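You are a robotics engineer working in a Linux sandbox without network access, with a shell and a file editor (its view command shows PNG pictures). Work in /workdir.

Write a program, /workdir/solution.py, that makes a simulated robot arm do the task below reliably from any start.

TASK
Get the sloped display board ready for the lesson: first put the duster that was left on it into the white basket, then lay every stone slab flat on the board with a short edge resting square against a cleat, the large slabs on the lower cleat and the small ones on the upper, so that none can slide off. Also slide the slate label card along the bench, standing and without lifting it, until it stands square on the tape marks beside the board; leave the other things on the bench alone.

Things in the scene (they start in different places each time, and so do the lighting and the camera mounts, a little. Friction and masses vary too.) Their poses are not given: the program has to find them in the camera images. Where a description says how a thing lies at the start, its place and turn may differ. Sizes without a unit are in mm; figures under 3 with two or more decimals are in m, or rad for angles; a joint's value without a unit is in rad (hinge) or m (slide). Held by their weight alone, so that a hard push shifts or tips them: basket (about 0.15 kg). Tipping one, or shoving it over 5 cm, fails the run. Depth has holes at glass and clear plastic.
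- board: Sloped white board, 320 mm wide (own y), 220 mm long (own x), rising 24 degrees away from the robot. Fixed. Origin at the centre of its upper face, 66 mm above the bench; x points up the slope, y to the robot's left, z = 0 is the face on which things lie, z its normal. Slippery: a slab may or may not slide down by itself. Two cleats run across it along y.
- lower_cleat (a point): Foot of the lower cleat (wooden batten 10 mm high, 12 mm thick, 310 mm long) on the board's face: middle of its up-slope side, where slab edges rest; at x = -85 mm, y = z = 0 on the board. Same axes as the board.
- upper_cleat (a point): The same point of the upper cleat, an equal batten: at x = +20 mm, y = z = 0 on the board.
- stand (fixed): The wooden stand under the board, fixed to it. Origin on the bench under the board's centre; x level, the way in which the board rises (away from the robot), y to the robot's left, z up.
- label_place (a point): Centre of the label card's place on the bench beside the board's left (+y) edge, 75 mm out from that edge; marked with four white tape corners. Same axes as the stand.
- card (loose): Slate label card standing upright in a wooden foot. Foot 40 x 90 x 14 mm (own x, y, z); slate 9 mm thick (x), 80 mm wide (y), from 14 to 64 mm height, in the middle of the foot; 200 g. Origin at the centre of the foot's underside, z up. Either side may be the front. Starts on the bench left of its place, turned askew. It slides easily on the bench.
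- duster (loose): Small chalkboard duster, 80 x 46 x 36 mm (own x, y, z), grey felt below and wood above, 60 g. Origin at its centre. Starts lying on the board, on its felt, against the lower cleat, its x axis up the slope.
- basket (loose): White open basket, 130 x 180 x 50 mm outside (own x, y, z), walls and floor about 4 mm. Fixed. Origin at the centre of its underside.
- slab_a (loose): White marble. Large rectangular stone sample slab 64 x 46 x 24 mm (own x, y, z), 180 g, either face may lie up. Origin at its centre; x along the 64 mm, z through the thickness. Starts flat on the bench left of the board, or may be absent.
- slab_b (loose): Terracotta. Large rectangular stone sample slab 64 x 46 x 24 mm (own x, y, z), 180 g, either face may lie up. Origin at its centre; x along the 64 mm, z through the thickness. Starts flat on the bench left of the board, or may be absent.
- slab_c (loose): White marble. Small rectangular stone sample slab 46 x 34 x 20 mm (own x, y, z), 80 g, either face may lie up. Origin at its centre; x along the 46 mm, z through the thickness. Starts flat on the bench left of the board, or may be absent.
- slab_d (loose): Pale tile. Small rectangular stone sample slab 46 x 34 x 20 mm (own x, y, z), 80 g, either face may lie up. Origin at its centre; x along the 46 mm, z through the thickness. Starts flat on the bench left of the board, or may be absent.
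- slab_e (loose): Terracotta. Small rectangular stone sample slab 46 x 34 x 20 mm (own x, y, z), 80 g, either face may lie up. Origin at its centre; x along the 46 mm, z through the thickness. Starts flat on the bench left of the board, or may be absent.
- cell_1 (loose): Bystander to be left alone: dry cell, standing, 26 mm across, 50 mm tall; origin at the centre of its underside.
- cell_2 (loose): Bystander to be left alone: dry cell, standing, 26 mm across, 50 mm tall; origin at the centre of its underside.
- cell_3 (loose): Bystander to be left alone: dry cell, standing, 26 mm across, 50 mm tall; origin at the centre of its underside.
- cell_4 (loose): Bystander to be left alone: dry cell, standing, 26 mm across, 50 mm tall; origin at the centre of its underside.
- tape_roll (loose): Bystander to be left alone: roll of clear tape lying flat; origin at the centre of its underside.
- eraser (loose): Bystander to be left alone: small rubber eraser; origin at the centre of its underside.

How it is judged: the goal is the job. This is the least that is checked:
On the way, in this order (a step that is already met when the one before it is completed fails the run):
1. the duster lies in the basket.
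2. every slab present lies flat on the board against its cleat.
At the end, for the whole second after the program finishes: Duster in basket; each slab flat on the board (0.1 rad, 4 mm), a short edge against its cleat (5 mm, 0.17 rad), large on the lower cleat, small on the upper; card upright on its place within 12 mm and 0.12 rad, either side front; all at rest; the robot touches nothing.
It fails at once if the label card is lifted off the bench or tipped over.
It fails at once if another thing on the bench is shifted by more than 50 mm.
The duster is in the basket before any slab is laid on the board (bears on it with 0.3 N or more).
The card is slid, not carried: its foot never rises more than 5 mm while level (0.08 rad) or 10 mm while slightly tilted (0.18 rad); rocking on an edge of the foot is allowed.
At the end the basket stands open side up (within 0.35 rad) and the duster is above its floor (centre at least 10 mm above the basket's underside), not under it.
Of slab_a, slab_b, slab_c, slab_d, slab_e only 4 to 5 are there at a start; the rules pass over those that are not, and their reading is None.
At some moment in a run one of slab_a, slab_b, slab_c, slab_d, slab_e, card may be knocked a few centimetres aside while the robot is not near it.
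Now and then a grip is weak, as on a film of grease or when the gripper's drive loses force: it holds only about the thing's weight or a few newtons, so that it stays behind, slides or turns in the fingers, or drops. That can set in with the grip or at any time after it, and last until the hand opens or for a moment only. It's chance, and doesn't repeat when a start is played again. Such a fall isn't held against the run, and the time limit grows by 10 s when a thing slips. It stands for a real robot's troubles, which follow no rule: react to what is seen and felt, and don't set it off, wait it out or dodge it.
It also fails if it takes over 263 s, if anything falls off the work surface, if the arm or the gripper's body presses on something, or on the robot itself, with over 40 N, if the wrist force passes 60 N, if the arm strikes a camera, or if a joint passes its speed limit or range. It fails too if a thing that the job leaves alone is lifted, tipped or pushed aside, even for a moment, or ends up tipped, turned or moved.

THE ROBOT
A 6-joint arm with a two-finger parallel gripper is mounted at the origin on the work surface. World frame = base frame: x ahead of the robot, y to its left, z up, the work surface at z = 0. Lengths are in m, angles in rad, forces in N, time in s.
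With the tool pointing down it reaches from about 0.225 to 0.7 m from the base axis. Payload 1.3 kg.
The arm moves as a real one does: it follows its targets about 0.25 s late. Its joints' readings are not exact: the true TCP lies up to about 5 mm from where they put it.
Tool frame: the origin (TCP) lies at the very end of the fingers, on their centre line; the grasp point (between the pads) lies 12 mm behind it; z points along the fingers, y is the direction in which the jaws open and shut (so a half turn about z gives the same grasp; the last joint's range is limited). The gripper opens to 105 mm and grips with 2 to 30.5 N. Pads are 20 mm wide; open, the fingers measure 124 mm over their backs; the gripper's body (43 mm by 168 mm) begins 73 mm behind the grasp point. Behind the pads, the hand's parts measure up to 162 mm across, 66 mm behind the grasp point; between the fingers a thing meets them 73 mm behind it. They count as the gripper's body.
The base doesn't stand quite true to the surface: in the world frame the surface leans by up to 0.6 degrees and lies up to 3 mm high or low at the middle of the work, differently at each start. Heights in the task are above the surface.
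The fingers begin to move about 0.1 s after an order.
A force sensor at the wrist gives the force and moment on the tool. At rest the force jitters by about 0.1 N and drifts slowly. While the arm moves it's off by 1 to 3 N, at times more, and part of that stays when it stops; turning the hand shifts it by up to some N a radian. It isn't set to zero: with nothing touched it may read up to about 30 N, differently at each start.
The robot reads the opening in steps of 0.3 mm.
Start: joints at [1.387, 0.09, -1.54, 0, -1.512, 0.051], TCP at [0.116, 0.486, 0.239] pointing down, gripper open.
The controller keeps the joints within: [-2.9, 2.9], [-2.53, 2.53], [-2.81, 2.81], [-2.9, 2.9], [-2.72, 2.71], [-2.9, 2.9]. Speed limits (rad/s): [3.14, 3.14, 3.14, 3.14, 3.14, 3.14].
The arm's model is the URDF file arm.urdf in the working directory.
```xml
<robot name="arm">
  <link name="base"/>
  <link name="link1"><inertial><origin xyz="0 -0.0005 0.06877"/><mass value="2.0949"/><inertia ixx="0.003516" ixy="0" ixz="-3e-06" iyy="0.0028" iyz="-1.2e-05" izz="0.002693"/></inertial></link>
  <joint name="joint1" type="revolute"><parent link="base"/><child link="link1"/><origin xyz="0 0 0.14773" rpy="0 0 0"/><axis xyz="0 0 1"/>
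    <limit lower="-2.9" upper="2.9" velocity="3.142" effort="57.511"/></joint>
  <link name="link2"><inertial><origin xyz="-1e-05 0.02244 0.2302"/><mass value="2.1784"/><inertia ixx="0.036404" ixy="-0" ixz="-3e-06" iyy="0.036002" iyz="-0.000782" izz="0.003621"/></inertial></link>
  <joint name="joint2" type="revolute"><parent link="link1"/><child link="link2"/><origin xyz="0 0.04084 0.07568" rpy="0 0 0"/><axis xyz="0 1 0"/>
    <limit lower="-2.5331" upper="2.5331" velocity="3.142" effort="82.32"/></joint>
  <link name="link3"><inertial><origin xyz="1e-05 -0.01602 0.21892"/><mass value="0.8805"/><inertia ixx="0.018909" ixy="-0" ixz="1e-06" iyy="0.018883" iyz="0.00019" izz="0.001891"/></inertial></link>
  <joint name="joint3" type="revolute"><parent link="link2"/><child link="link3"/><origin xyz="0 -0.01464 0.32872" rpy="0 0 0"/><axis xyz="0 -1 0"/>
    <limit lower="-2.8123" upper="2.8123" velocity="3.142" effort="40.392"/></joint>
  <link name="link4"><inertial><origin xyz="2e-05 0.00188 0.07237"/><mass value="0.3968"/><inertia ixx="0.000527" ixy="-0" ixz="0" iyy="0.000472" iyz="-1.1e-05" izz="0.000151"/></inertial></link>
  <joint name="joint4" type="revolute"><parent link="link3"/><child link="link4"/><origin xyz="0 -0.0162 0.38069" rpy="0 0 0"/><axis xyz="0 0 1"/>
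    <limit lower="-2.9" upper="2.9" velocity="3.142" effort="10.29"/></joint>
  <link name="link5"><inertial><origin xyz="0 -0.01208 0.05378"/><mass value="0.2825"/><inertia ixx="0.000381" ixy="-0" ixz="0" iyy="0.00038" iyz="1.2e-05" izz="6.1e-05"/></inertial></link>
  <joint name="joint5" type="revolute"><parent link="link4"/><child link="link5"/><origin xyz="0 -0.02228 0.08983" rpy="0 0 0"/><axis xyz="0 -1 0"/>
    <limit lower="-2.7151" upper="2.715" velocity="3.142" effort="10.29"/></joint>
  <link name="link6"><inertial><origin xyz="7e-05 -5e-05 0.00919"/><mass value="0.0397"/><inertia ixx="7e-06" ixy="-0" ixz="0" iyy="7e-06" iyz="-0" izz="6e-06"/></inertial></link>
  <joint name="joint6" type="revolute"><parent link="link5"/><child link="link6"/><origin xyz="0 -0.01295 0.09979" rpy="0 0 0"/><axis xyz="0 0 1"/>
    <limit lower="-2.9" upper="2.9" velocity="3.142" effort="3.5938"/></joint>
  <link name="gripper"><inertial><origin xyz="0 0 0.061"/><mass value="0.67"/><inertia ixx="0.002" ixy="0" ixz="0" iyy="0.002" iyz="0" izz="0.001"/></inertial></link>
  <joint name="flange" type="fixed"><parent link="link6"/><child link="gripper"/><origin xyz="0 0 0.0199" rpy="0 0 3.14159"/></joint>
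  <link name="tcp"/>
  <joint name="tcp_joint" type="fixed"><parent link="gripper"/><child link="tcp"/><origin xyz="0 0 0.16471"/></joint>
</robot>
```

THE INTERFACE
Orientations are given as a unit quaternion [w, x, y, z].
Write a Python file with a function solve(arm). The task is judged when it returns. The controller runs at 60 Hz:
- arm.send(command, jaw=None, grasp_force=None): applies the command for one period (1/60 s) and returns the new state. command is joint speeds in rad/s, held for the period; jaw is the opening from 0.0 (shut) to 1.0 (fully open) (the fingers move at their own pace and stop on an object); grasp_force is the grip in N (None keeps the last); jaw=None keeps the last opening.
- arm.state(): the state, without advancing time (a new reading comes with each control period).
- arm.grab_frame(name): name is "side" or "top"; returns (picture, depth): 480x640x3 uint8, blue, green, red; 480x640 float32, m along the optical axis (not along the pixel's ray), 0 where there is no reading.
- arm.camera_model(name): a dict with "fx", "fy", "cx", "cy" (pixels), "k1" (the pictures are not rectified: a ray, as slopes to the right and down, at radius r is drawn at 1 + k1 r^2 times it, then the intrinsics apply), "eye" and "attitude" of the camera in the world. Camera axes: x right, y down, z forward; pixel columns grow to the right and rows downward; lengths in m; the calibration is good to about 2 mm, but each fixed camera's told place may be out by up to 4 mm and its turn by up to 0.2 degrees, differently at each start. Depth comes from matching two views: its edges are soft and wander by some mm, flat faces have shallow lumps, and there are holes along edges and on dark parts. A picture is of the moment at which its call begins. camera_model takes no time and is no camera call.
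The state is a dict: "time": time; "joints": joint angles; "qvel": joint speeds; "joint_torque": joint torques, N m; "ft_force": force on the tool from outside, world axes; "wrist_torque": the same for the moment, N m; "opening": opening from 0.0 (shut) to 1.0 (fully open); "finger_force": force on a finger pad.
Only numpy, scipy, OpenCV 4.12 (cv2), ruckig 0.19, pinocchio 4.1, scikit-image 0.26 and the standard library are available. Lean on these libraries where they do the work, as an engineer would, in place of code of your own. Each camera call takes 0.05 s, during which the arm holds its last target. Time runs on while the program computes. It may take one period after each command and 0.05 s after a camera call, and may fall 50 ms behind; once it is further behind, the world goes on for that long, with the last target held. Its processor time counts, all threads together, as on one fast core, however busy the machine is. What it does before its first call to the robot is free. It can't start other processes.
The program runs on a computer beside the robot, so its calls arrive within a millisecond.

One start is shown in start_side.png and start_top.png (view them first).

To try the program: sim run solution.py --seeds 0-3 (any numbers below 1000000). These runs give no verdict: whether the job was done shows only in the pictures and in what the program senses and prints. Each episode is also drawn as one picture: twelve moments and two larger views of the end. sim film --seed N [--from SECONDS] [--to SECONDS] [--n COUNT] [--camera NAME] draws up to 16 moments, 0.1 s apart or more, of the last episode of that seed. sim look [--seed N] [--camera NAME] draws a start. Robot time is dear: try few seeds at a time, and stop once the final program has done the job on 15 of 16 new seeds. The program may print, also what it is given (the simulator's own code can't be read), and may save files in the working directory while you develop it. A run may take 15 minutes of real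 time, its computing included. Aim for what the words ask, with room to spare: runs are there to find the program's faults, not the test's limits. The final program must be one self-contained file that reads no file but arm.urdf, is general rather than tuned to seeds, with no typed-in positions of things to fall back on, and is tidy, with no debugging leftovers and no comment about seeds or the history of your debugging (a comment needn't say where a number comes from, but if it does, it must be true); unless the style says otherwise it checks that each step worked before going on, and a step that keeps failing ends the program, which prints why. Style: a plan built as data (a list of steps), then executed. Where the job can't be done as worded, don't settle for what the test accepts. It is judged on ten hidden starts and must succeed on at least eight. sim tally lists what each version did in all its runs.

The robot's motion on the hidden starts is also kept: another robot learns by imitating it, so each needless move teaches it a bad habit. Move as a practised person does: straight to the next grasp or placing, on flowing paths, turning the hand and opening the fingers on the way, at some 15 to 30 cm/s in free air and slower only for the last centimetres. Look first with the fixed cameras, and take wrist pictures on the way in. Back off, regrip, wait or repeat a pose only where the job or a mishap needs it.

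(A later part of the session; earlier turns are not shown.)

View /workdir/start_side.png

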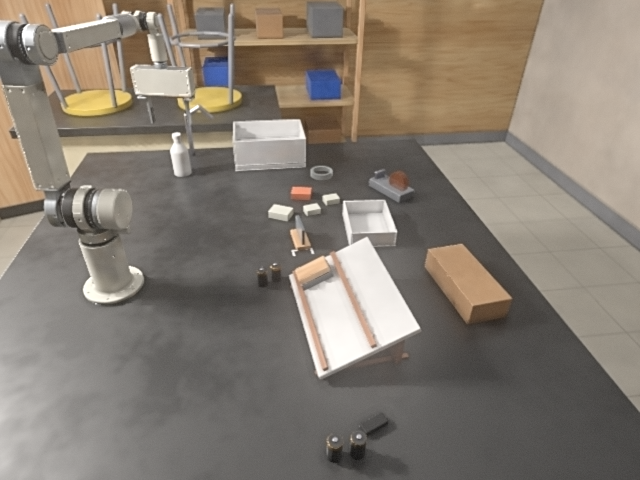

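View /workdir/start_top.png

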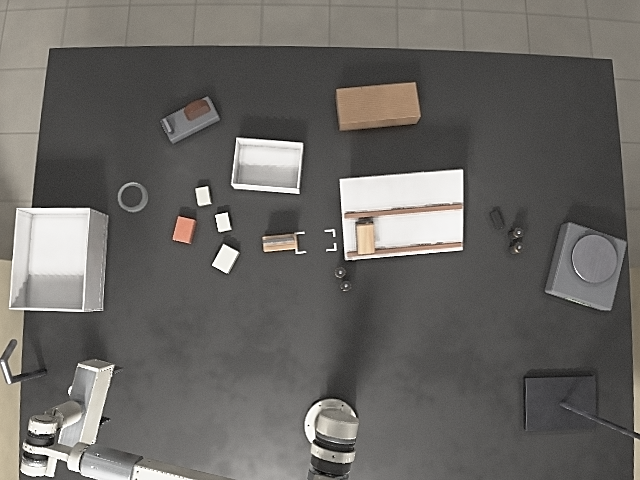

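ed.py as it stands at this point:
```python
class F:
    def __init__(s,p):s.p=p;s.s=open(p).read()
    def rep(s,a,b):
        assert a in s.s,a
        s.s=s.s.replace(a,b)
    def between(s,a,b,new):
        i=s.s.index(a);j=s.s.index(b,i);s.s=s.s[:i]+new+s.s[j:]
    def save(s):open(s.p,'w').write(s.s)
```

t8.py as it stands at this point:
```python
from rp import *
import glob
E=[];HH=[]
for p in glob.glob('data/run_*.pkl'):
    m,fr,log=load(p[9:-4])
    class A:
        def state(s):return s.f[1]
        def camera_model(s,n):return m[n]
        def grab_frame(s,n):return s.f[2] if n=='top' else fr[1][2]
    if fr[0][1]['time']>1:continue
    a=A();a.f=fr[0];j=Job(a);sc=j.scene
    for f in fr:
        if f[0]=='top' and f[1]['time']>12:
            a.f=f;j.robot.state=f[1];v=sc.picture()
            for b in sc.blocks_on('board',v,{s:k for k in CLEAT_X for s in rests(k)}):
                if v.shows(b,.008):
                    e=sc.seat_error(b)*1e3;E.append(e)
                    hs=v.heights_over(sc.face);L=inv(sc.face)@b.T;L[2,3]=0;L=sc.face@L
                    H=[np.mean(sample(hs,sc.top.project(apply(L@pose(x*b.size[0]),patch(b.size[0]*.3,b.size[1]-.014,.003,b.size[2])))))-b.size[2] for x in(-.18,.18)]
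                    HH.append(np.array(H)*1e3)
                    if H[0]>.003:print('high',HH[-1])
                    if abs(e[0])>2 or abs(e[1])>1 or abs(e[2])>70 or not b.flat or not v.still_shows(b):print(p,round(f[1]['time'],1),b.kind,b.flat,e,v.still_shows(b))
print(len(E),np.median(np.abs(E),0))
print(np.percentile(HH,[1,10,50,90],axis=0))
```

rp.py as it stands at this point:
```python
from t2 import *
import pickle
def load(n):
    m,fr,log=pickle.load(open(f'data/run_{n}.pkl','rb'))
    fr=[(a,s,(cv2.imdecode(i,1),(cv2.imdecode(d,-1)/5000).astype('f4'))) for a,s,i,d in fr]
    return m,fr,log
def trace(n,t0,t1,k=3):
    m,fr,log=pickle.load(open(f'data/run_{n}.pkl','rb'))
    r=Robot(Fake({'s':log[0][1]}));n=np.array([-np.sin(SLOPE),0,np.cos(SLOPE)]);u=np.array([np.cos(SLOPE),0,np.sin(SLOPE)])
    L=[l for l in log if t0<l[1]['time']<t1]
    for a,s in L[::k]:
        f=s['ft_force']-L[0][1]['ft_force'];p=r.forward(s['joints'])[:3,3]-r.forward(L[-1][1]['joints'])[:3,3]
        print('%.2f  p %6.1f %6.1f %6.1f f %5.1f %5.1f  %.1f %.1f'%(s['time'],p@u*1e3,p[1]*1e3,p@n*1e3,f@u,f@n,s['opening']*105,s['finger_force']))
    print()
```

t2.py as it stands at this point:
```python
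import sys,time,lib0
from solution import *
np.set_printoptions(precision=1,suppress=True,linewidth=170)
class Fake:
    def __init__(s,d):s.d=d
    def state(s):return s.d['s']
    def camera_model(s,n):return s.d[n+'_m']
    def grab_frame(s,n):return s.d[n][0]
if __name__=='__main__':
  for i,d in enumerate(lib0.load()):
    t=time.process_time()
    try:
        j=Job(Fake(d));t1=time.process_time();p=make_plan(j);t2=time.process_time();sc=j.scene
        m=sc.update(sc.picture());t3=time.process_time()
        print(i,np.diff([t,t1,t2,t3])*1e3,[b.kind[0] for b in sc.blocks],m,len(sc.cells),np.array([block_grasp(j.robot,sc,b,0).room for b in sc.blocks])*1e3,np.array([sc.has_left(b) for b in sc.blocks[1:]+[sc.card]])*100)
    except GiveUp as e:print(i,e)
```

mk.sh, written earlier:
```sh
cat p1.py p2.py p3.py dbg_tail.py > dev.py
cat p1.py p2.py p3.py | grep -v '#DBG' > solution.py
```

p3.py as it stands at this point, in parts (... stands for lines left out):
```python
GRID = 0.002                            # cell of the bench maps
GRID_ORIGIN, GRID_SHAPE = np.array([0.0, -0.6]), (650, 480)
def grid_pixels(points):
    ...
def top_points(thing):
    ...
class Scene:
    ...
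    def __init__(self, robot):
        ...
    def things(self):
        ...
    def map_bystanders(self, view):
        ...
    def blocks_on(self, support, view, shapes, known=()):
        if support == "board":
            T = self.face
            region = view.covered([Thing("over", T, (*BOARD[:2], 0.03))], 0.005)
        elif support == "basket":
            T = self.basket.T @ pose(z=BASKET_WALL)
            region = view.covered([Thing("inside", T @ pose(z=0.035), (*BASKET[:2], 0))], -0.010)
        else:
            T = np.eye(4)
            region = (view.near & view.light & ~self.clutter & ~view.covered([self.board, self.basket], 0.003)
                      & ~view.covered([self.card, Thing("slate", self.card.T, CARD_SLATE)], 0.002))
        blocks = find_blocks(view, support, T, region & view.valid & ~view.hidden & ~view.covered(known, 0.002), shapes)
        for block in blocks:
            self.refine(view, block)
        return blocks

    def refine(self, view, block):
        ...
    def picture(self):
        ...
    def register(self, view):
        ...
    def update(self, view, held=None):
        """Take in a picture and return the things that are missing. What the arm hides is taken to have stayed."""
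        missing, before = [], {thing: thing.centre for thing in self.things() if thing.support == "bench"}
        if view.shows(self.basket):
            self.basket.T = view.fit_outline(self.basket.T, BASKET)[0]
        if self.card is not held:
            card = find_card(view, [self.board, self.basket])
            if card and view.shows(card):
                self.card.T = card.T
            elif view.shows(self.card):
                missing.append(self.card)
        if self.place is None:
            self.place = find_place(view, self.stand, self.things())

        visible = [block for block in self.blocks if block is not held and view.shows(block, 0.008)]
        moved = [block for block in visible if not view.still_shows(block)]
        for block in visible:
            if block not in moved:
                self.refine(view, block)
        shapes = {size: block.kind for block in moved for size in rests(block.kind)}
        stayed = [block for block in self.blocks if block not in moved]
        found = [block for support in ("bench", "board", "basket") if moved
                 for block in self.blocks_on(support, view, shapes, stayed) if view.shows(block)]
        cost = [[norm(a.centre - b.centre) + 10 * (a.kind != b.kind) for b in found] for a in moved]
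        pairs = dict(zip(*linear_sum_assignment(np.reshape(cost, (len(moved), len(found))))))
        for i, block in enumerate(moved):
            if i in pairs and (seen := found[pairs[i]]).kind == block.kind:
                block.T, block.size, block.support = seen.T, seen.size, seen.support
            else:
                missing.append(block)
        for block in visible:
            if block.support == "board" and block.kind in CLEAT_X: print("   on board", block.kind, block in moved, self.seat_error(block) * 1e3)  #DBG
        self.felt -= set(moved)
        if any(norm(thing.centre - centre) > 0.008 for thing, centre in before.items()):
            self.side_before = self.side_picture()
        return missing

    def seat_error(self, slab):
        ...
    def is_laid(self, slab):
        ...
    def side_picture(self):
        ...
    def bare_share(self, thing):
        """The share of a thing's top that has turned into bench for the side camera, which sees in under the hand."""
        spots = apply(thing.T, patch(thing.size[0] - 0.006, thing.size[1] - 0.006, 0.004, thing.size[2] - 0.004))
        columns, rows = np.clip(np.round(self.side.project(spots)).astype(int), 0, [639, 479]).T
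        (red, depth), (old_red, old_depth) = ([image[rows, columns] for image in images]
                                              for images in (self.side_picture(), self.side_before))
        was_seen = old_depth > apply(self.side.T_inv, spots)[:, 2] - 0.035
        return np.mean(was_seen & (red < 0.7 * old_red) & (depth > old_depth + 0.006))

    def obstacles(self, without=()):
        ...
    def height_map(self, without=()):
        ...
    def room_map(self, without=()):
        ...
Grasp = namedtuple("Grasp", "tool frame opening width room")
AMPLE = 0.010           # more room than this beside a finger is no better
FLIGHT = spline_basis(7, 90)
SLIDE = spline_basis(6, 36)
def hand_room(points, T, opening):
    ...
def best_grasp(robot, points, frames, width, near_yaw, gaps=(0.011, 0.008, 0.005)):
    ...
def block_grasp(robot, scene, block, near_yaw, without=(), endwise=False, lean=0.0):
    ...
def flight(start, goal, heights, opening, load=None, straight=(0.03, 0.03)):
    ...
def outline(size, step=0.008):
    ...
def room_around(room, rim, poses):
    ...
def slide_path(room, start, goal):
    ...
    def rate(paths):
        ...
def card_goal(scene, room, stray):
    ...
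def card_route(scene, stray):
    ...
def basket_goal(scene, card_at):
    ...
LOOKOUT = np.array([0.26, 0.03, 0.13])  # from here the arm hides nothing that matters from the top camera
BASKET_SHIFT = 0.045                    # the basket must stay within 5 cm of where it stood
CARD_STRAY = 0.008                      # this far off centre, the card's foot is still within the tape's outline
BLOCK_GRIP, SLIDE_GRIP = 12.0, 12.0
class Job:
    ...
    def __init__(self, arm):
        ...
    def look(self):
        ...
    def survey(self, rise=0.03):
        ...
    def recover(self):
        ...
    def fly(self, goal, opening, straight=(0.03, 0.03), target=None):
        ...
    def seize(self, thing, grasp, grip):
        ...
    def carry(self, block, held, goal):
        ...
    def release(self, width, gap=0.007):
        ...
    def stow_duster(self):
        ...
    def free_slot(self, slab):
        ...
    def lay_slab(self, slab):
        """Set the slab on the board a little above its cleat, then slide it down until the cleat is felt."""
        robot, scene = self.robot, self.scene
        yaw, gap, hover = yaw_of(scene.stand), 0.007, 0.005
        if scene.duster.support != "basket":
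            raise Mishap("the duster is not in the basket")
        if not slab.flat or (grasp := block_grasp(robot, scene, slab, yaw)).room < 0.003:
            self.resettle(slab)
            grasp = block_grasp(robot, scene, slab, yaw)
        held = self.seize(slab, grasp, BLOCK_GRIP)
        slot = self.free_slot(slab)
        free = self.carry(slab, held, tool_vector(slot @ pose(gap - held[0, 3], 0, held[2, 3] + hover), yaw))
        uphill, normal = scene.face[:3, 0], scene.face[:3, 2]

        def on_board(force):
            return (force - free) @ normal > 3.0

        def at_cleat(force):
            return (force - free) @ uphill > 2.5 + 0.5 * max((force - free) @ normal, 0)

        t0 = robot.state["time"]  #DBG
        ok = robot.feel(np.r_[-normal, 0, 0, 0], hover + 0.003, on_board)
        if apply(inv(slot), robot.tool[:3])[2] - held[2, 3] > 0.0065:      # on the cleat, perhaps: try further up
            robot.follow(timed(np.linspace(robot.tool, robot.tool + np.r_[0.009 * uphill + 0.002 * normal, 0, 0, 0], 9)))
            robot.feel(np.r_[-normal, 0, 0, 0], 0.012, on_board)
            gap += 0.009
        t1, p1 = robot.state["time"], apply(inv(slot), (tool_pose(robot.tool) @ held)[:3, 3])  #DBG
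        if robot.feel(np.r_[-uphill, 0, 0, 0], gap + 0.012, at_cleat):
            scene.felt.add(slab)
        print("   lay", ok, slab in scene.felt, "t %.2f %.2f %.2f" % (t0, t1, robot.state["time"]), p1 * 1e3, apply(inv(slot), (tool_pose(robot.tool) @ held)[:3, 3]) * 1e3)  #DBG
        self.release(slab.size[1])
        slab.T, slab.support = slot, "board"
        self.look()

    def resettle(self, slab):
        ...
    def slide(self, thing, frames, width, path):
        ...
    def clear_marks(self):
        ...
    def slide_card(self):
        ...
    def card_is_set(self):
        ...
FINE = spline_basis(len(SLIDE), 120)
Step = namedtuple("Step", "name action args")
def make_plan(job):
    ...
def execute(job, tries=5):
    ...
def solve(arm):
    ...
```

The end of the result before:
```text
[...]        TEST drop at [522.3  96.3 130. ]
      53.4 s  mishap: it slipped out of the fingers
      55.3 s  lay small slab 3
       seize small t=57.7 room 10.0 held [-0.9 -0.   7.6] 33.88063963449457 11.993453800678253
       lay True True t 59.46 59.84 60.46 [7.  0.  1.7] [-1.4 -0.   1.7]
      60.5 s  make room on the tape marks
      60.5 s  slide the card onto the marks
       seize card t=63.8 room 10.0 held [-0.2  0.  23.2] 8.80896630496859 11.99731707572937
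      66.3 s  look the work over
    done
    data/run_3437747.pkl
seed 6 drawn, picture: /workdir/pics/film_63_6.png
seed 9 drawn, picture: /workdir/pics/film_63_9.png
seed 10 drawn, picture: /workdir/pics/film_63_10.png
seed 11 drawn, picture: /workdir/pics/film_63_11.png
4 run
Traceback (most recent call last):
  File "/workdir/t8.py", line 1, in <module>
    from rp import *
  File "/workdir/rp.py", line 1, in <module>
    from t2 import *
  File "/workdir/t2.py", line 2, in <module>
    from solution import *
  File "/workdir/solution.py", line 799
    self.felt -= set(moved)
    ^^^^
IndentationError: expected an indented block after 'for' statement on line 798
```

```bash
cd /workdir; python3 - <<'E'
from ed import F
f=F('p3.py')
f.rep("        for block in visible:\n            if block.support == \"board\" and","        for block in visible:  #DBG\n            if block.support == \"board\" and");f.save()
E
sh mk.sh; cat > ends.py <<'E'
import sys,cv2,numpy as np
o=[]
for p in sys.argv[1:]:
    a=cv2.imread(p);h=a.shape[0]-450
    t=np.hstack([a[h+100:h+280,200:500],a[h+200:h+380,850:1090]]);t=cv2.resize(t,None,fx=1.7,fy=1.7,interpolation=cv2.INTER_CUBIC);cv2.putText(t,p.split('_')[-1][:-4],(5,20),0,.7,(0,255,255),2);o.append(t)
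if len(o)%2:o.append(o[0]*0)
cv2.imwrite('pics/e.png',np.vstack([np.hstack(o[i:i+2]) for i in range(0,len(o),2)]))
E
python3 ends.py pics/film_63_*.png; export OMP_NUM_THREADS=1 OPENBLAS_NUM_THREADS=1; python3 t8.py; sim tally | tail -3
python3 - <<'E'
from rp import *
trace(3437747,46.3,47.7,2)
E
```

View /workdir/pics/e.png

```text
high [ 8.4 -1.3]
data/run_3656855.pkl 35.5 small True [ -27.4    9.9 1514.3] False
data/run_3656855.pkl 81.5 large True [ 2.2  0.  -9.1] True
data/run_3656855.pkl 85.2 small True [  2.2   0.  -20.8] True
data/run_3439182.pkl 29.2 small True [-101.1    0.   197.3] True
data/run_3439182.pkl 36.5 small True [-101.     0.   200.1] True
data/run_3439182.pkl 45.1 small True [-101.     0.   208.8] True
data/run_3439182.pkl 48.1 small True [-101.1    0.   210.2] True
high [6.1 3.9]
data/run_3439182.pkl 56.5 small True [-4.8  5.2 40.8] True
high [4.7 2.4]
data/run_3439182.pkl 64.6 small True [-5.9  4.7 32.1] True
high [5.  1.6]
data/run_3439182.pkl 69.1 small True [-6.1  5.  73.2] True
high [7.4 1.9]
data/run_3439182.pkl 71.8 small True [-4.5  7.  57. ] False
high [6.6 2.3]
data/run_3439182.pkl 76.0 small True [-4.7  6.1 57.5] True
data/run_3757654.pkl 18.9 small True [-100.7    0.   202.7] True
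data/run_3757654.pkl 33.4 small True [ 2.5  0.  10.1] True
data/run_3757654.pkl 37.5 small True [ 2.8 -0.  25. ] True
data/run_3757654.pkl 41.1 small True [2.2 0.  6.5] True
data/run_3757654.pkl 44.5 small True [2.5 0.  5. ] True
data/run_3757654.pkl 51.8 small True [2.4 0.  0.9] True
data/run_3757654.pkl 54.2 small True [2.1 0.  2.9] True
data/run_3757654.pkl 57.8 small True [2.7 0.  1. ] True
data/run_3757654.pkl 62.6 small True [2.5 0.  8.8] True
data/run_3757654.pkl 65.8 small True [ 2.7 -0.  13.6] True
216 [ 0.7  0.  11.8]
[[-3.2 -3. ]
 [-2.1 -2. ]
 [-0.4 -0.4]
 [ 1.1  1.1]]
version 5, dev.py: 4 runs, on seeds 0,2,4-5; peak wrist force 22 N, highest fall 4 mm, largest shift of a thing to be left alone 0 mm
version 6, drop.py: 4 runs, on seeds 6,9-11; peak wrist force 23 N, highest fall 78 mm, largest shift of a thing to be left alone 0 mm
The program as it stands hasn't run.
46.31  p    9.6    6.3   11.2 f   0.0   0.0  45.7 12.0
46.34  p    9.8    5.1    9.1 f  -0.8   0.2  45.7 12.0
46.38  p   10.0    4.1    7.1 f  -0.9  -0.1  45.7 12.0
46.41  p   10.4    3.3    5.4 f  -1.1  -1.0  45.7 12.0
46.44  p   10.8    2.6    4.0 f  -1.4  -0.8  45.7 12.0
46.48  p   11.2    2.0    2.8 f  -0.8  -0.7  45.7 12.0
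46.51  p   11.5    1.5    1.9 f  -0.9  -0.8  45.7 12.0
46.54  p   11.9    1.1    1.1 f  -0.6  -0.2  45.7 12.0
46.58  p   12.3    0.7    0.4 f  -0.7  -0.5  45.7 12.0
46.61  p   12.6    0.3   -0.3 f  -0.5  -0.1  45.7 12.0
46.64  p   12.8    0.0   -0.9 f  -0.4  -0.3  45.7 12.0
46.67  p   13.0   -0.3   -1.6 f  -1.2   4.1  45.7 12.0
46.71  p   13.8   -0.8   -1.5 f  -1.6   9.4  45.7 12.0
46.74  p   14.7   -1.5   -1.5 f  -2.4  11.3  45.7 12.0
46.77  p   15.5   -2.0   -1.5 f  -2.9  15.7  45.7 12.0
46.81  p   15.8   -2.2   -1.5 f  -1.3   7.8  45.7 12.0
46.84  p   15.8   -2.2   -1.4 f  -0.5   6.9  45.7 12.0
46.88  p   15.8   -2.3   -1.4 f  -0.3   5.1  45.7 12.0
46.91  p   15.6   -2.5   -1.4 f  -0.6   2.0  45.7 12.0
46.94  p   15.0   -2.5   -1.4 f  -0.4   2.7  45.7 12.0
46.98  p   14.2   -2.4   -1.4 f  -0.4   2.8  45.7 12.0
47.01  p   13.2   -2.2   -1.4 f  -0.2   2.7  45.7 12.0
47.04  p   12.1   -2.0   -1.5 f  -0.6   2.5  45.7 12.0
47.08  p   11.0   -1.7   -1.5 f  -0.5   2.1  45.7 12.0
47.11  p    9.8   -1.4   -1.5 f  -0.1   2.3  45.7 12.0
47.14  p    8.7   -1.1   -1.5 f  -0.5   1.9  45.7 12.0
47.17  p    7.6   -0.8   -1.5 f  -0.2   1.5  45.7 12.0
47.21  p    6.7   -0.5   -1.5 f   0.0   1.0  45.7 12.0
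47.24  p    5.8   -0.4   -1.5 f   0.2   1.1  45.7 12.0
47.27  p    4.9   -0.2   -1.5 f  -0.3   1.2  45.7 12.0
47.31  p    4.1   -0.1   -1.5 f  -0.4   1.3  45.7 12.0
47.34  p    3.3    0.1   -1.5 f  -0.5   1.1  45.7 12.0
47.38  p    2.5    0.2   -1.6 f  -0.5   1.1  45.7 12.0
47.41  p    1.7    0.3   -1.6 f  -0.7   1.0  45.7 12.0
47.44  p    0.9    0.5   -1.6 f  -0.6   0.7  45.7 12.0
47.48  p    0.2    0.6   -1.6 f  -1.2   0.8  45.7 12.0
47.51  p    0.1    0.5   -1.4 f   2.0  -0.8  45.7 12.0
47.54  p    0.1    0.4   -1.1 f   2.6  -0.9  45.7 12.0
47.58  p    0.1    0.3   -0.8 f   3.3  -0.9  45.7 12.0
47.61  p    0.0    0.2   -0.5 f   4.4  -0.9  45.7 12.0
47.69  p    0.0    0.0    0.0 f   4.5  -0.5  45.7 12.0
```

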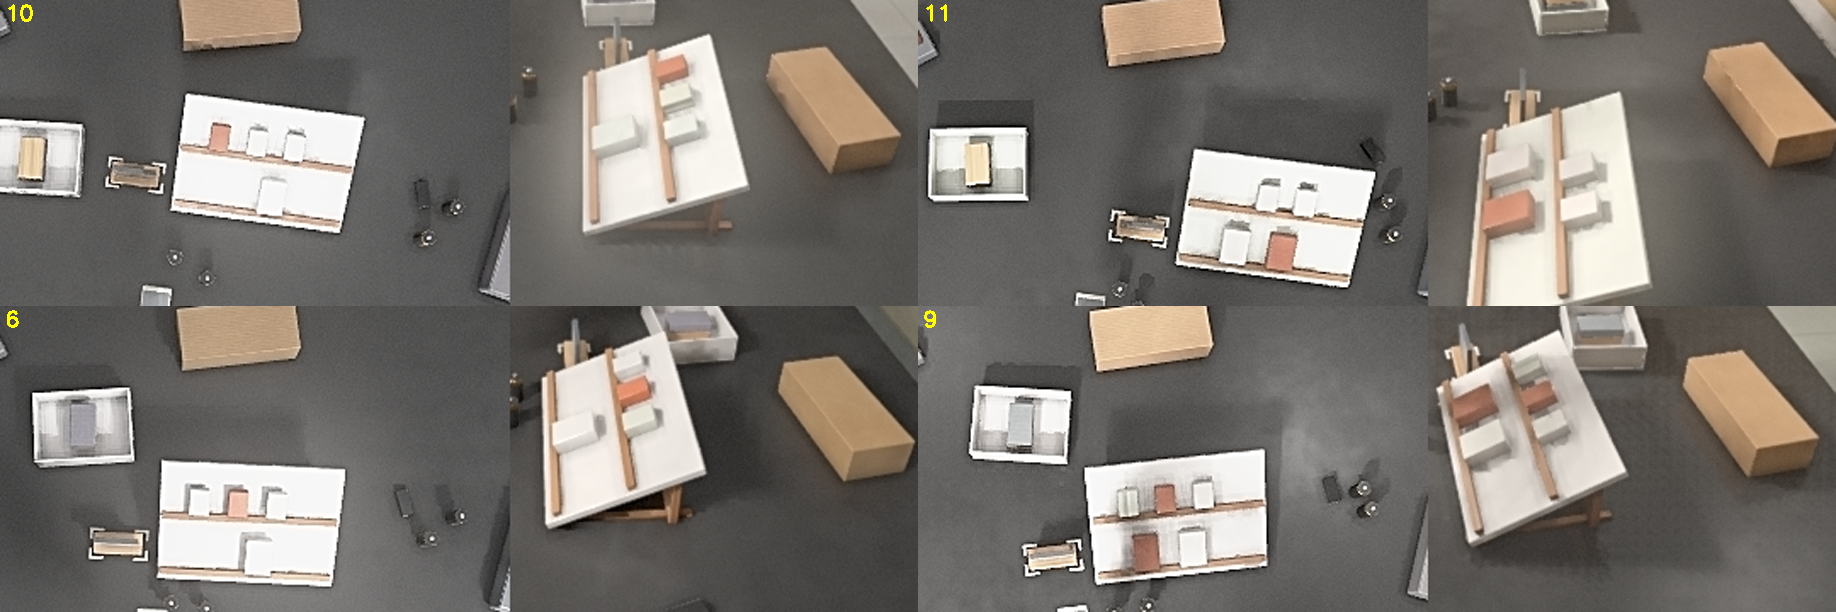

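```bash
cd /workdir; python3 - <<'E'
from ed import F
f=F('p3.py')
f.rep("view.near & view.light & ~self.clutter & ~view.covered([self.board, self.basket], 0.003)\n","view.near & (view.light | (view.z > 0.028)) & ~self.clutter\n                      & ~view.covered([self.board, self.basket], 0.003)\n")
f.rep("yaw_of(scene.stand), 0.007, 0.005","yaw_of(scene.stand), 0.008, 0.005");f.rep("gap + 0.012, at_cleat","gap + 0.013, at_cleat")
f.rep("        moved = [block for","        self.vis = visible + [self.card] * view.shows(self.card)  #DBG\n        moved = [block for")
f.rep("        return np.mean(was_seen &","        print('   glance', thing.kind, 'seen', thing in self.vis, 'side %.2f' % np.mean(was_seen & (depth > old_depth - 0.03)))  #DBG\n        return np.mean(was_seen &")
f.save()
E
sh mk.sh; rm data/run_*; export OMP_NUM_THREADS=1 OPENBLAS_NUM_THREADS=1; python3 t2.py 2>&1 | head -3; sed -i 's/,np.array(\[sc.has_left.*\*100)$/)/' t2.py; python3 t2.py | grep -v "\[\]"; sim run dev.py --seeds 18,41,100,101 | grep -v -E "on board .* False|seize|lay True True t [0-9. ]*\[ ?8"
```

```text
Traceback (most recent call last):
  File "/workdir/t2.py", line 15, in <module>
    print(i,np.diff([t,t1,t2,t3])*1e3,[b.kind[0] for b in sc.blocks],m,len(sc.cells),np.array([block_grasp(j.robot,sc,b,0).room for b in sc.blocks])*1e3,np.array([sc.has_left(b) for b in sc.blocks[1:]+[sc.card]])*100)
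seed 18: stopped at 4.10 s: the program stopped with an error, or used up its computing time (4.1 s, 0.27 s of it while the program computed)
  peaks (forces smoothed over 0.04 s; joint_speed as a share of its limit): {'wrist_N': 0.97, 'joint_speed': 0.21}
  printed:
    Traceback (most recent call last):
      File "/workdir/dev.py", line 1343, in solve
        try: _solve(r)
             ~~~~~~^^^
      File "/workdir/dev.py", line 1325, in solve
        execute(Job(arm))
        ~~~~~~~^^^^^^^^^^
      File "/workdir/dev.py", line 1310, in execute
        step.action(*step.args)
        ~~~~~~~~~~~^^^^^^^^^^^^
      File "/workdir/dev.py", line 1124, in stow_duster
        self.scene.update(view, held=thing)
        ~~~~~~~~~~~~~~~~~^^^^^^^^^^^^^^^^^^
      File "/workdir/dev.py", line 784, in update
        self.vis = visible + [self.card] * view.shows(self.card)  #DBG
                             ~~~~~~~~~~~~^~~~~~~~~~~~~~~~~~~~~~~
    TypeError: can't multiply sequence by non-int of type 'numpy.bool'
       card -204.99117833686603 -132.32586893280444 -227.4436978045813 8.000000000000028
       0.0 s  put the duster into the basket
    data/run_3380793.pkl
seed 41: stopped at 4.37 s: the program stopped with an error, or used up its computing time (4.37 s, 0.27 s of it while the program computed)
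  peaks (forces smoothed over 0.04 s; joint_speed as a share of its limit): {'wrist_N': 1.03, 'joint_speed': 0.33}
  printed:
    Traceback (most recent call last):
      File "/workdir/dev.py", line 1343, in solve
        try: _solve(r)
             ~~~~~~^^^
      File "/workdir/dev.py", line 1325, in solve
        execute(Job(arm))
        ~~~~~~~^^^^^^^^^^
      File "/workdir/dev.py", line 1310, in execute
        step.action(*step.args)
        ~~~~~~~~~~~^^^^^^^^^^^^
      File "/workdir/dev.py", line 1124, in stow_duster
        self.scene.update(view, held=thing)
        ~~~~~~~~~~~~~~~~~^^^^^^^^^^^^^^^^^^
      File "/workdir/dev.py", line 784, in update
        self.vis = visible + [self.card] * view.shows(self.card)  #DBG
                             ~~~~~~~~~~~~^~~~~~~~~~~~~~~~~~~~~~~
    TypeError: can't multiply sequence by non-int of type 'numpy.bool'
       card 39.326414261336765 109.80341075773568 -536.3948565350007 5.09901951359276
       0.0 s  put the duster into the basket
    data/run_3459198.pkl
seed 100: stopped at 4.56 s: the program stopped with an error, or used up its computing time (4.56 s, 0.23 s of it while the program computed)
  peaks (forces smoothed over 0.04 s; joint_speed as a share of its limit): {'wrist_N': 0.99, 'joint_speed': 0.27}
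  printed:
    Traceback (most recent call last):
      File "/workdir/dev.py", line 1343, in solve
        try: _solve(r)
             ~~~~~~^^^
      File "/workdir/dev.py", line 1325, in solve
        execute(Job(arm))
        ~~~~~~~^^^^^^^^^^
      File "/workdir/dev.py", line 1310, in execute
        step.action(*step.args)
        ~~~~~~~~~~~^^^^^^^^^^^^
      File "/workdir/dev.py", line 1124, in stow_duster
        self.scene.update(view, held=thing)
        ~~~~~~~~~~~~~~~~~^^^^^^^^^^^^^^^^^^
      File "/workdir/dev.py", line 784, in update
        self.vis = visible + [self.card] * view.shows(self.card)  #DBG
                             ~~~~~~~~~~~~^~~~~~~~~~~~~~~~~~~~~~~
    TypeError: can't multiply sequence by non-int of type 'numpy.bool'
       card -211.84549584251616 129.58469363479966 -560.545940356568 8.000000000000004
       0.0 s  put the duster into the basket
    data/run_3645799.pkl
seed 101: stopped at 4.03 s: the program stopped with an error, or used up its computing time (4.03 s, 0.2 s of it while the program computed)
  peaks (forces smoothed over 0.04 s; joint_speed as a share of its limit): {'wrist_N': 1.02, 'joint_speed': 0.36}
  printed:
    Traceback (most recent call last):
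      File "/workdir/dev.py", line 1343, in solve
        try: _solve(r)
             ~~~~~~^^^
      File "/workdir/dev.py", line 1325, in solve
        execute(Job(arm))
        ~~~~~~~^^^^^^^^^^
      File "/workdir/dev.py", line 1310, in execute
        step.action(*step.args)
        ~~~~~~~~~~~^^^^^^^^^^^^
      File "/workdir/dev.py", line 1124, in stow_duster
        self.scene.update(view, held=thing)
        ~~~~~~~~~~~~~~~~~^^^^^^^^^^^^^^^^^^
      File "/workdir/dev.py", line 784, in update
        self.vis = visible + [self.card] * view.shows(self.card)  #DBG
                             ~~~~~~~~~~~~^~~~~~~~~~~~~~~~~~~~~~~
    TypeError: can't multiply sequence by non-int of type 'numpy.bool'
       card 100.51938976067476 166.70685570728006 -24.270333630610708 7.615773105863924
       0.0 s  put the duster into the basket
    data/run_3458551.pkl
seed 18 drawn, picture: /workdir/pics/film_67_18.png
seed 41 drawn, picture: /workdir/pics/film_67_41.png
seed 100 drawn, picture: /workdir/pics/film_67_100.png
seed 101 drawn, picture: /workdir/pics/film_67_101.png
4 run
```

```bash
cd /workdir; sed -i 's/\* view.shows(self.card)  #DBG/* int(view.shows(self.card))  #DBG/' p3.py; sh mk.sh; sim run dev.py --seeds 18,41,100,101 | grep -v -E "on board .* False|seize|lay True True t [0-9. ]*\[ ?8"; python3 ends.py $(ls -t pics/film_* | head -4)
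```

View /workdir/pics/e.png

```text
seed 18: ran (52.68 s, 1.24 s of it while the program computed)
  peaks (forces smoothed over 0.04 s; joint_speed as a share of its limit): {'wrist_N': 11.71, 'joint_speed': 0.58}
  printed:
       card -204.99117833686603 -132.32586893280444 -227.4436978045813 8.000000000000028
       0.0 s  put the duster into the basket
       6.4 s  lay small slab 4
       glance small seen False side 1.00
      12.0 s  lay small slab 3
       glance small seen True side 0.93
       on board small True [0.4 0.  9. ]
      18.8 s  lay large slab 1
       glance large seen True side 0.61
      25.4 s  lay large slab 2
       glance large seen True side 0.82
      32.0 s  lay small slab 5
       glance small seen True side 0.92
      39.2 s  make room on the tape marks
    easing the basket 42 mm aside, off the tape marks
         [ 2.6 -1.9  6.9] 28.6 -0.3
         [ 2.  -0.3  5.5] 28.6 -0.9
      42.6 s  slide the card onto the marks
       glance card seen True side 0.77
         [-2.5 -0.8  7.3] 24.0 -0.4
         [-1.1 -2.   4.5] 24.0 -0.8
         [-1.  -0.1  2.8] 24.0 -1.0
         [0.7 1.4 2.5] 24.1 -1.0
         [0.6 0.3 3.3] 24.2 -1.2
         [1.  1.1 2.5] 24.3 -1.2
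         [-0.2  0.6  2.3] 24.4 -1.3
         [ 0.7 -1.2  3.1] 24.5 -1.4
         [ 1.1 -0.8  2.9] 24.5 -1.5
         [ 1.  -1.8  5.7] 24.5 -1.8
      48.3 s  look the work over
       card 3.881507700357334 -1.751219145732591 -22.02797535689882 0.0
    done
    data/run_3380793.pkl
seed 41: ran (48.8 s, 0.73 s of it while the program computed)
  peaks (forces smoothed over 0.04 s; joint_speed as a share of its limit): {'wrist_N': 21.98, 'joint_speed': 0.46}
  printed:
       card 39.326414261336765 109.80341075773568 -536.3948565350007 5.09901951359276
       0.0 s  put the duster into the basket
       7.0 s  lay small slab 3
       glance small seen True side 0.93
      13.3 s  lay small slab 5
       glance small seen True side 1.00
      20.2 s  lay small slab 4
       glance small seen True side 0.27
      27.0 s  lay large slab 2
       glance large seen True side 0.98
      33.8 s  lay large slab 1
       glance large seen True side 0.50
      41.2 s  make room on the tape marks
      41.2 s  slide the card onto the marks
       glance card seen True side 0.71
         [-1.6  2.8  8.6] 24.5 -0.3
         [-0.4  3.9  7. ] 24.5 -1.1
         [-1.7  2.   5.1] 24.4 -1.5
         [-0.9  2.2  4.5] 24.4 -1.8
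      45.2 s  look the work over
       card 5.383105603064764 -0.5101983823114359 22.34257573016385 5.09901951359276
    done
    data/run_3459198.pkl
seed 100: ran (50.59 s, 0.99 s of it while the program computed)
  peaks (forces smoothed over 0.04 s; joint_speed as a share of its limit): {'wrist_N': 10.34, 'joint_speed': 0.54}
  printed:
       card -211.84549584251616 129.58469363479966 -560.545940356568 8.000000000000004
       0.0 s  put the duster into the basket
       7.0 s  lay small slab 3
       glance small seen True side 0.46
      14.0 s  lay small slab 2
       glance small seen True side 0.34
      21.9 s  lay small slab 4
       glance small seen True side 0.59
      30.0 s  lay large slab 1
       glance large seen True side 0.68
      38.0 s  make room on the tape marks
    easing the basket 21 mm aside, off the tape marks
         [ 0.5 -2.1  4.8] 30.8 -0.2
      41.6 s  slide the card onto the marks
       glance card seen True side 0.88
         [-2.5  3.2  6. ] 24.9 -0.2
         [-2.6  1.7  3.8] 24.9 -0.6
         [-2.3  2.5  4.6] 24.9 -0.8
         [-0.8  2.   3.2] 24.9 -0.9
         [0.  2.6 3.2] 24.9 -1.1
         [-1.   1.3  2.3] 24.9 -1.1
         [-1.1  0.7  3. ] 25.1 -1.1
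         [-2.4 -0.1  3.5] 25.2 -1.2
      46.4 s  look the work over
       card 0.1579012599643992 -0.38563662963034784 13.660995062309222 0.0
    done
    data/run_3645799.pkl
seed 101: ran (55.13 s, 0.94 s of it while the program computed)
  peaks (forces smoothed over 0.04 s; joint_speed as a share of its limit): {'wrist_N': 11.3, 'joint_speed': 0.44}
  printed:
       card 100.51938976067476 166.70685570728006 -24.270333630610708 7.615773105863924
       0.0 s  put the duster into the basket
       6.7 s  lay large slab 1
       glance large seen True side 0.70
      13.0 s  lay small slab 4
       glance small seen True side 0.33
      20.4 s  lay small slab 2
       glance small seen True side 0.29
      28.4 s  lay small slab 3
       glance small seen True side 0.97
      31.5 s  mishap: the small has moved
       card 101.012740178831 166.74003536054545 -4.310620786563746 7.615773105863924
      34.0 s  lay small slab 3
       glance small seen True side 0.59
      37.4 s  mishap: it slipped out of the fingers
       card 100.99467180010835 166.63482028413955 -9.711629825089219 7.615773105863924
      39.9 s  lay small slab 3
       glance small seen True side 0.67
      46.9 s  make room on the tape marks
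      46.9 s  slide the card onto the marks
       glance card seen True side 0.75
         [0.6 2.9 5.9] 24.9 -0.2
         [-0.4  2.7  6.1] 24.8 -0.8
         [-0.8  2.3  4.9] 24.7 -1.0
         [-0.2  2.3  4. ] 24.6 -1.4
         [-0.9  2.3  3.6] 24.6 -1.5
         [-0.6  0.7  0.3] 24.5 -1.4
      51.5 s  look the work over
       card 7.41002333810431 -3.0976797877468805 7.593275745549244 7.615773105863924
    done
    data/run_3458551.pkl
seed 18 drawn, picture: /workdir/pics/film_71_18.png
seed 41 drawn, picture: /workdir/pics/film_71_41.png
seed 100 drawn, picture: /workdir/pics/film_71_100.png
seed 101 drawn, picture: /workdir/pics/film_71_101.png
4 run
```

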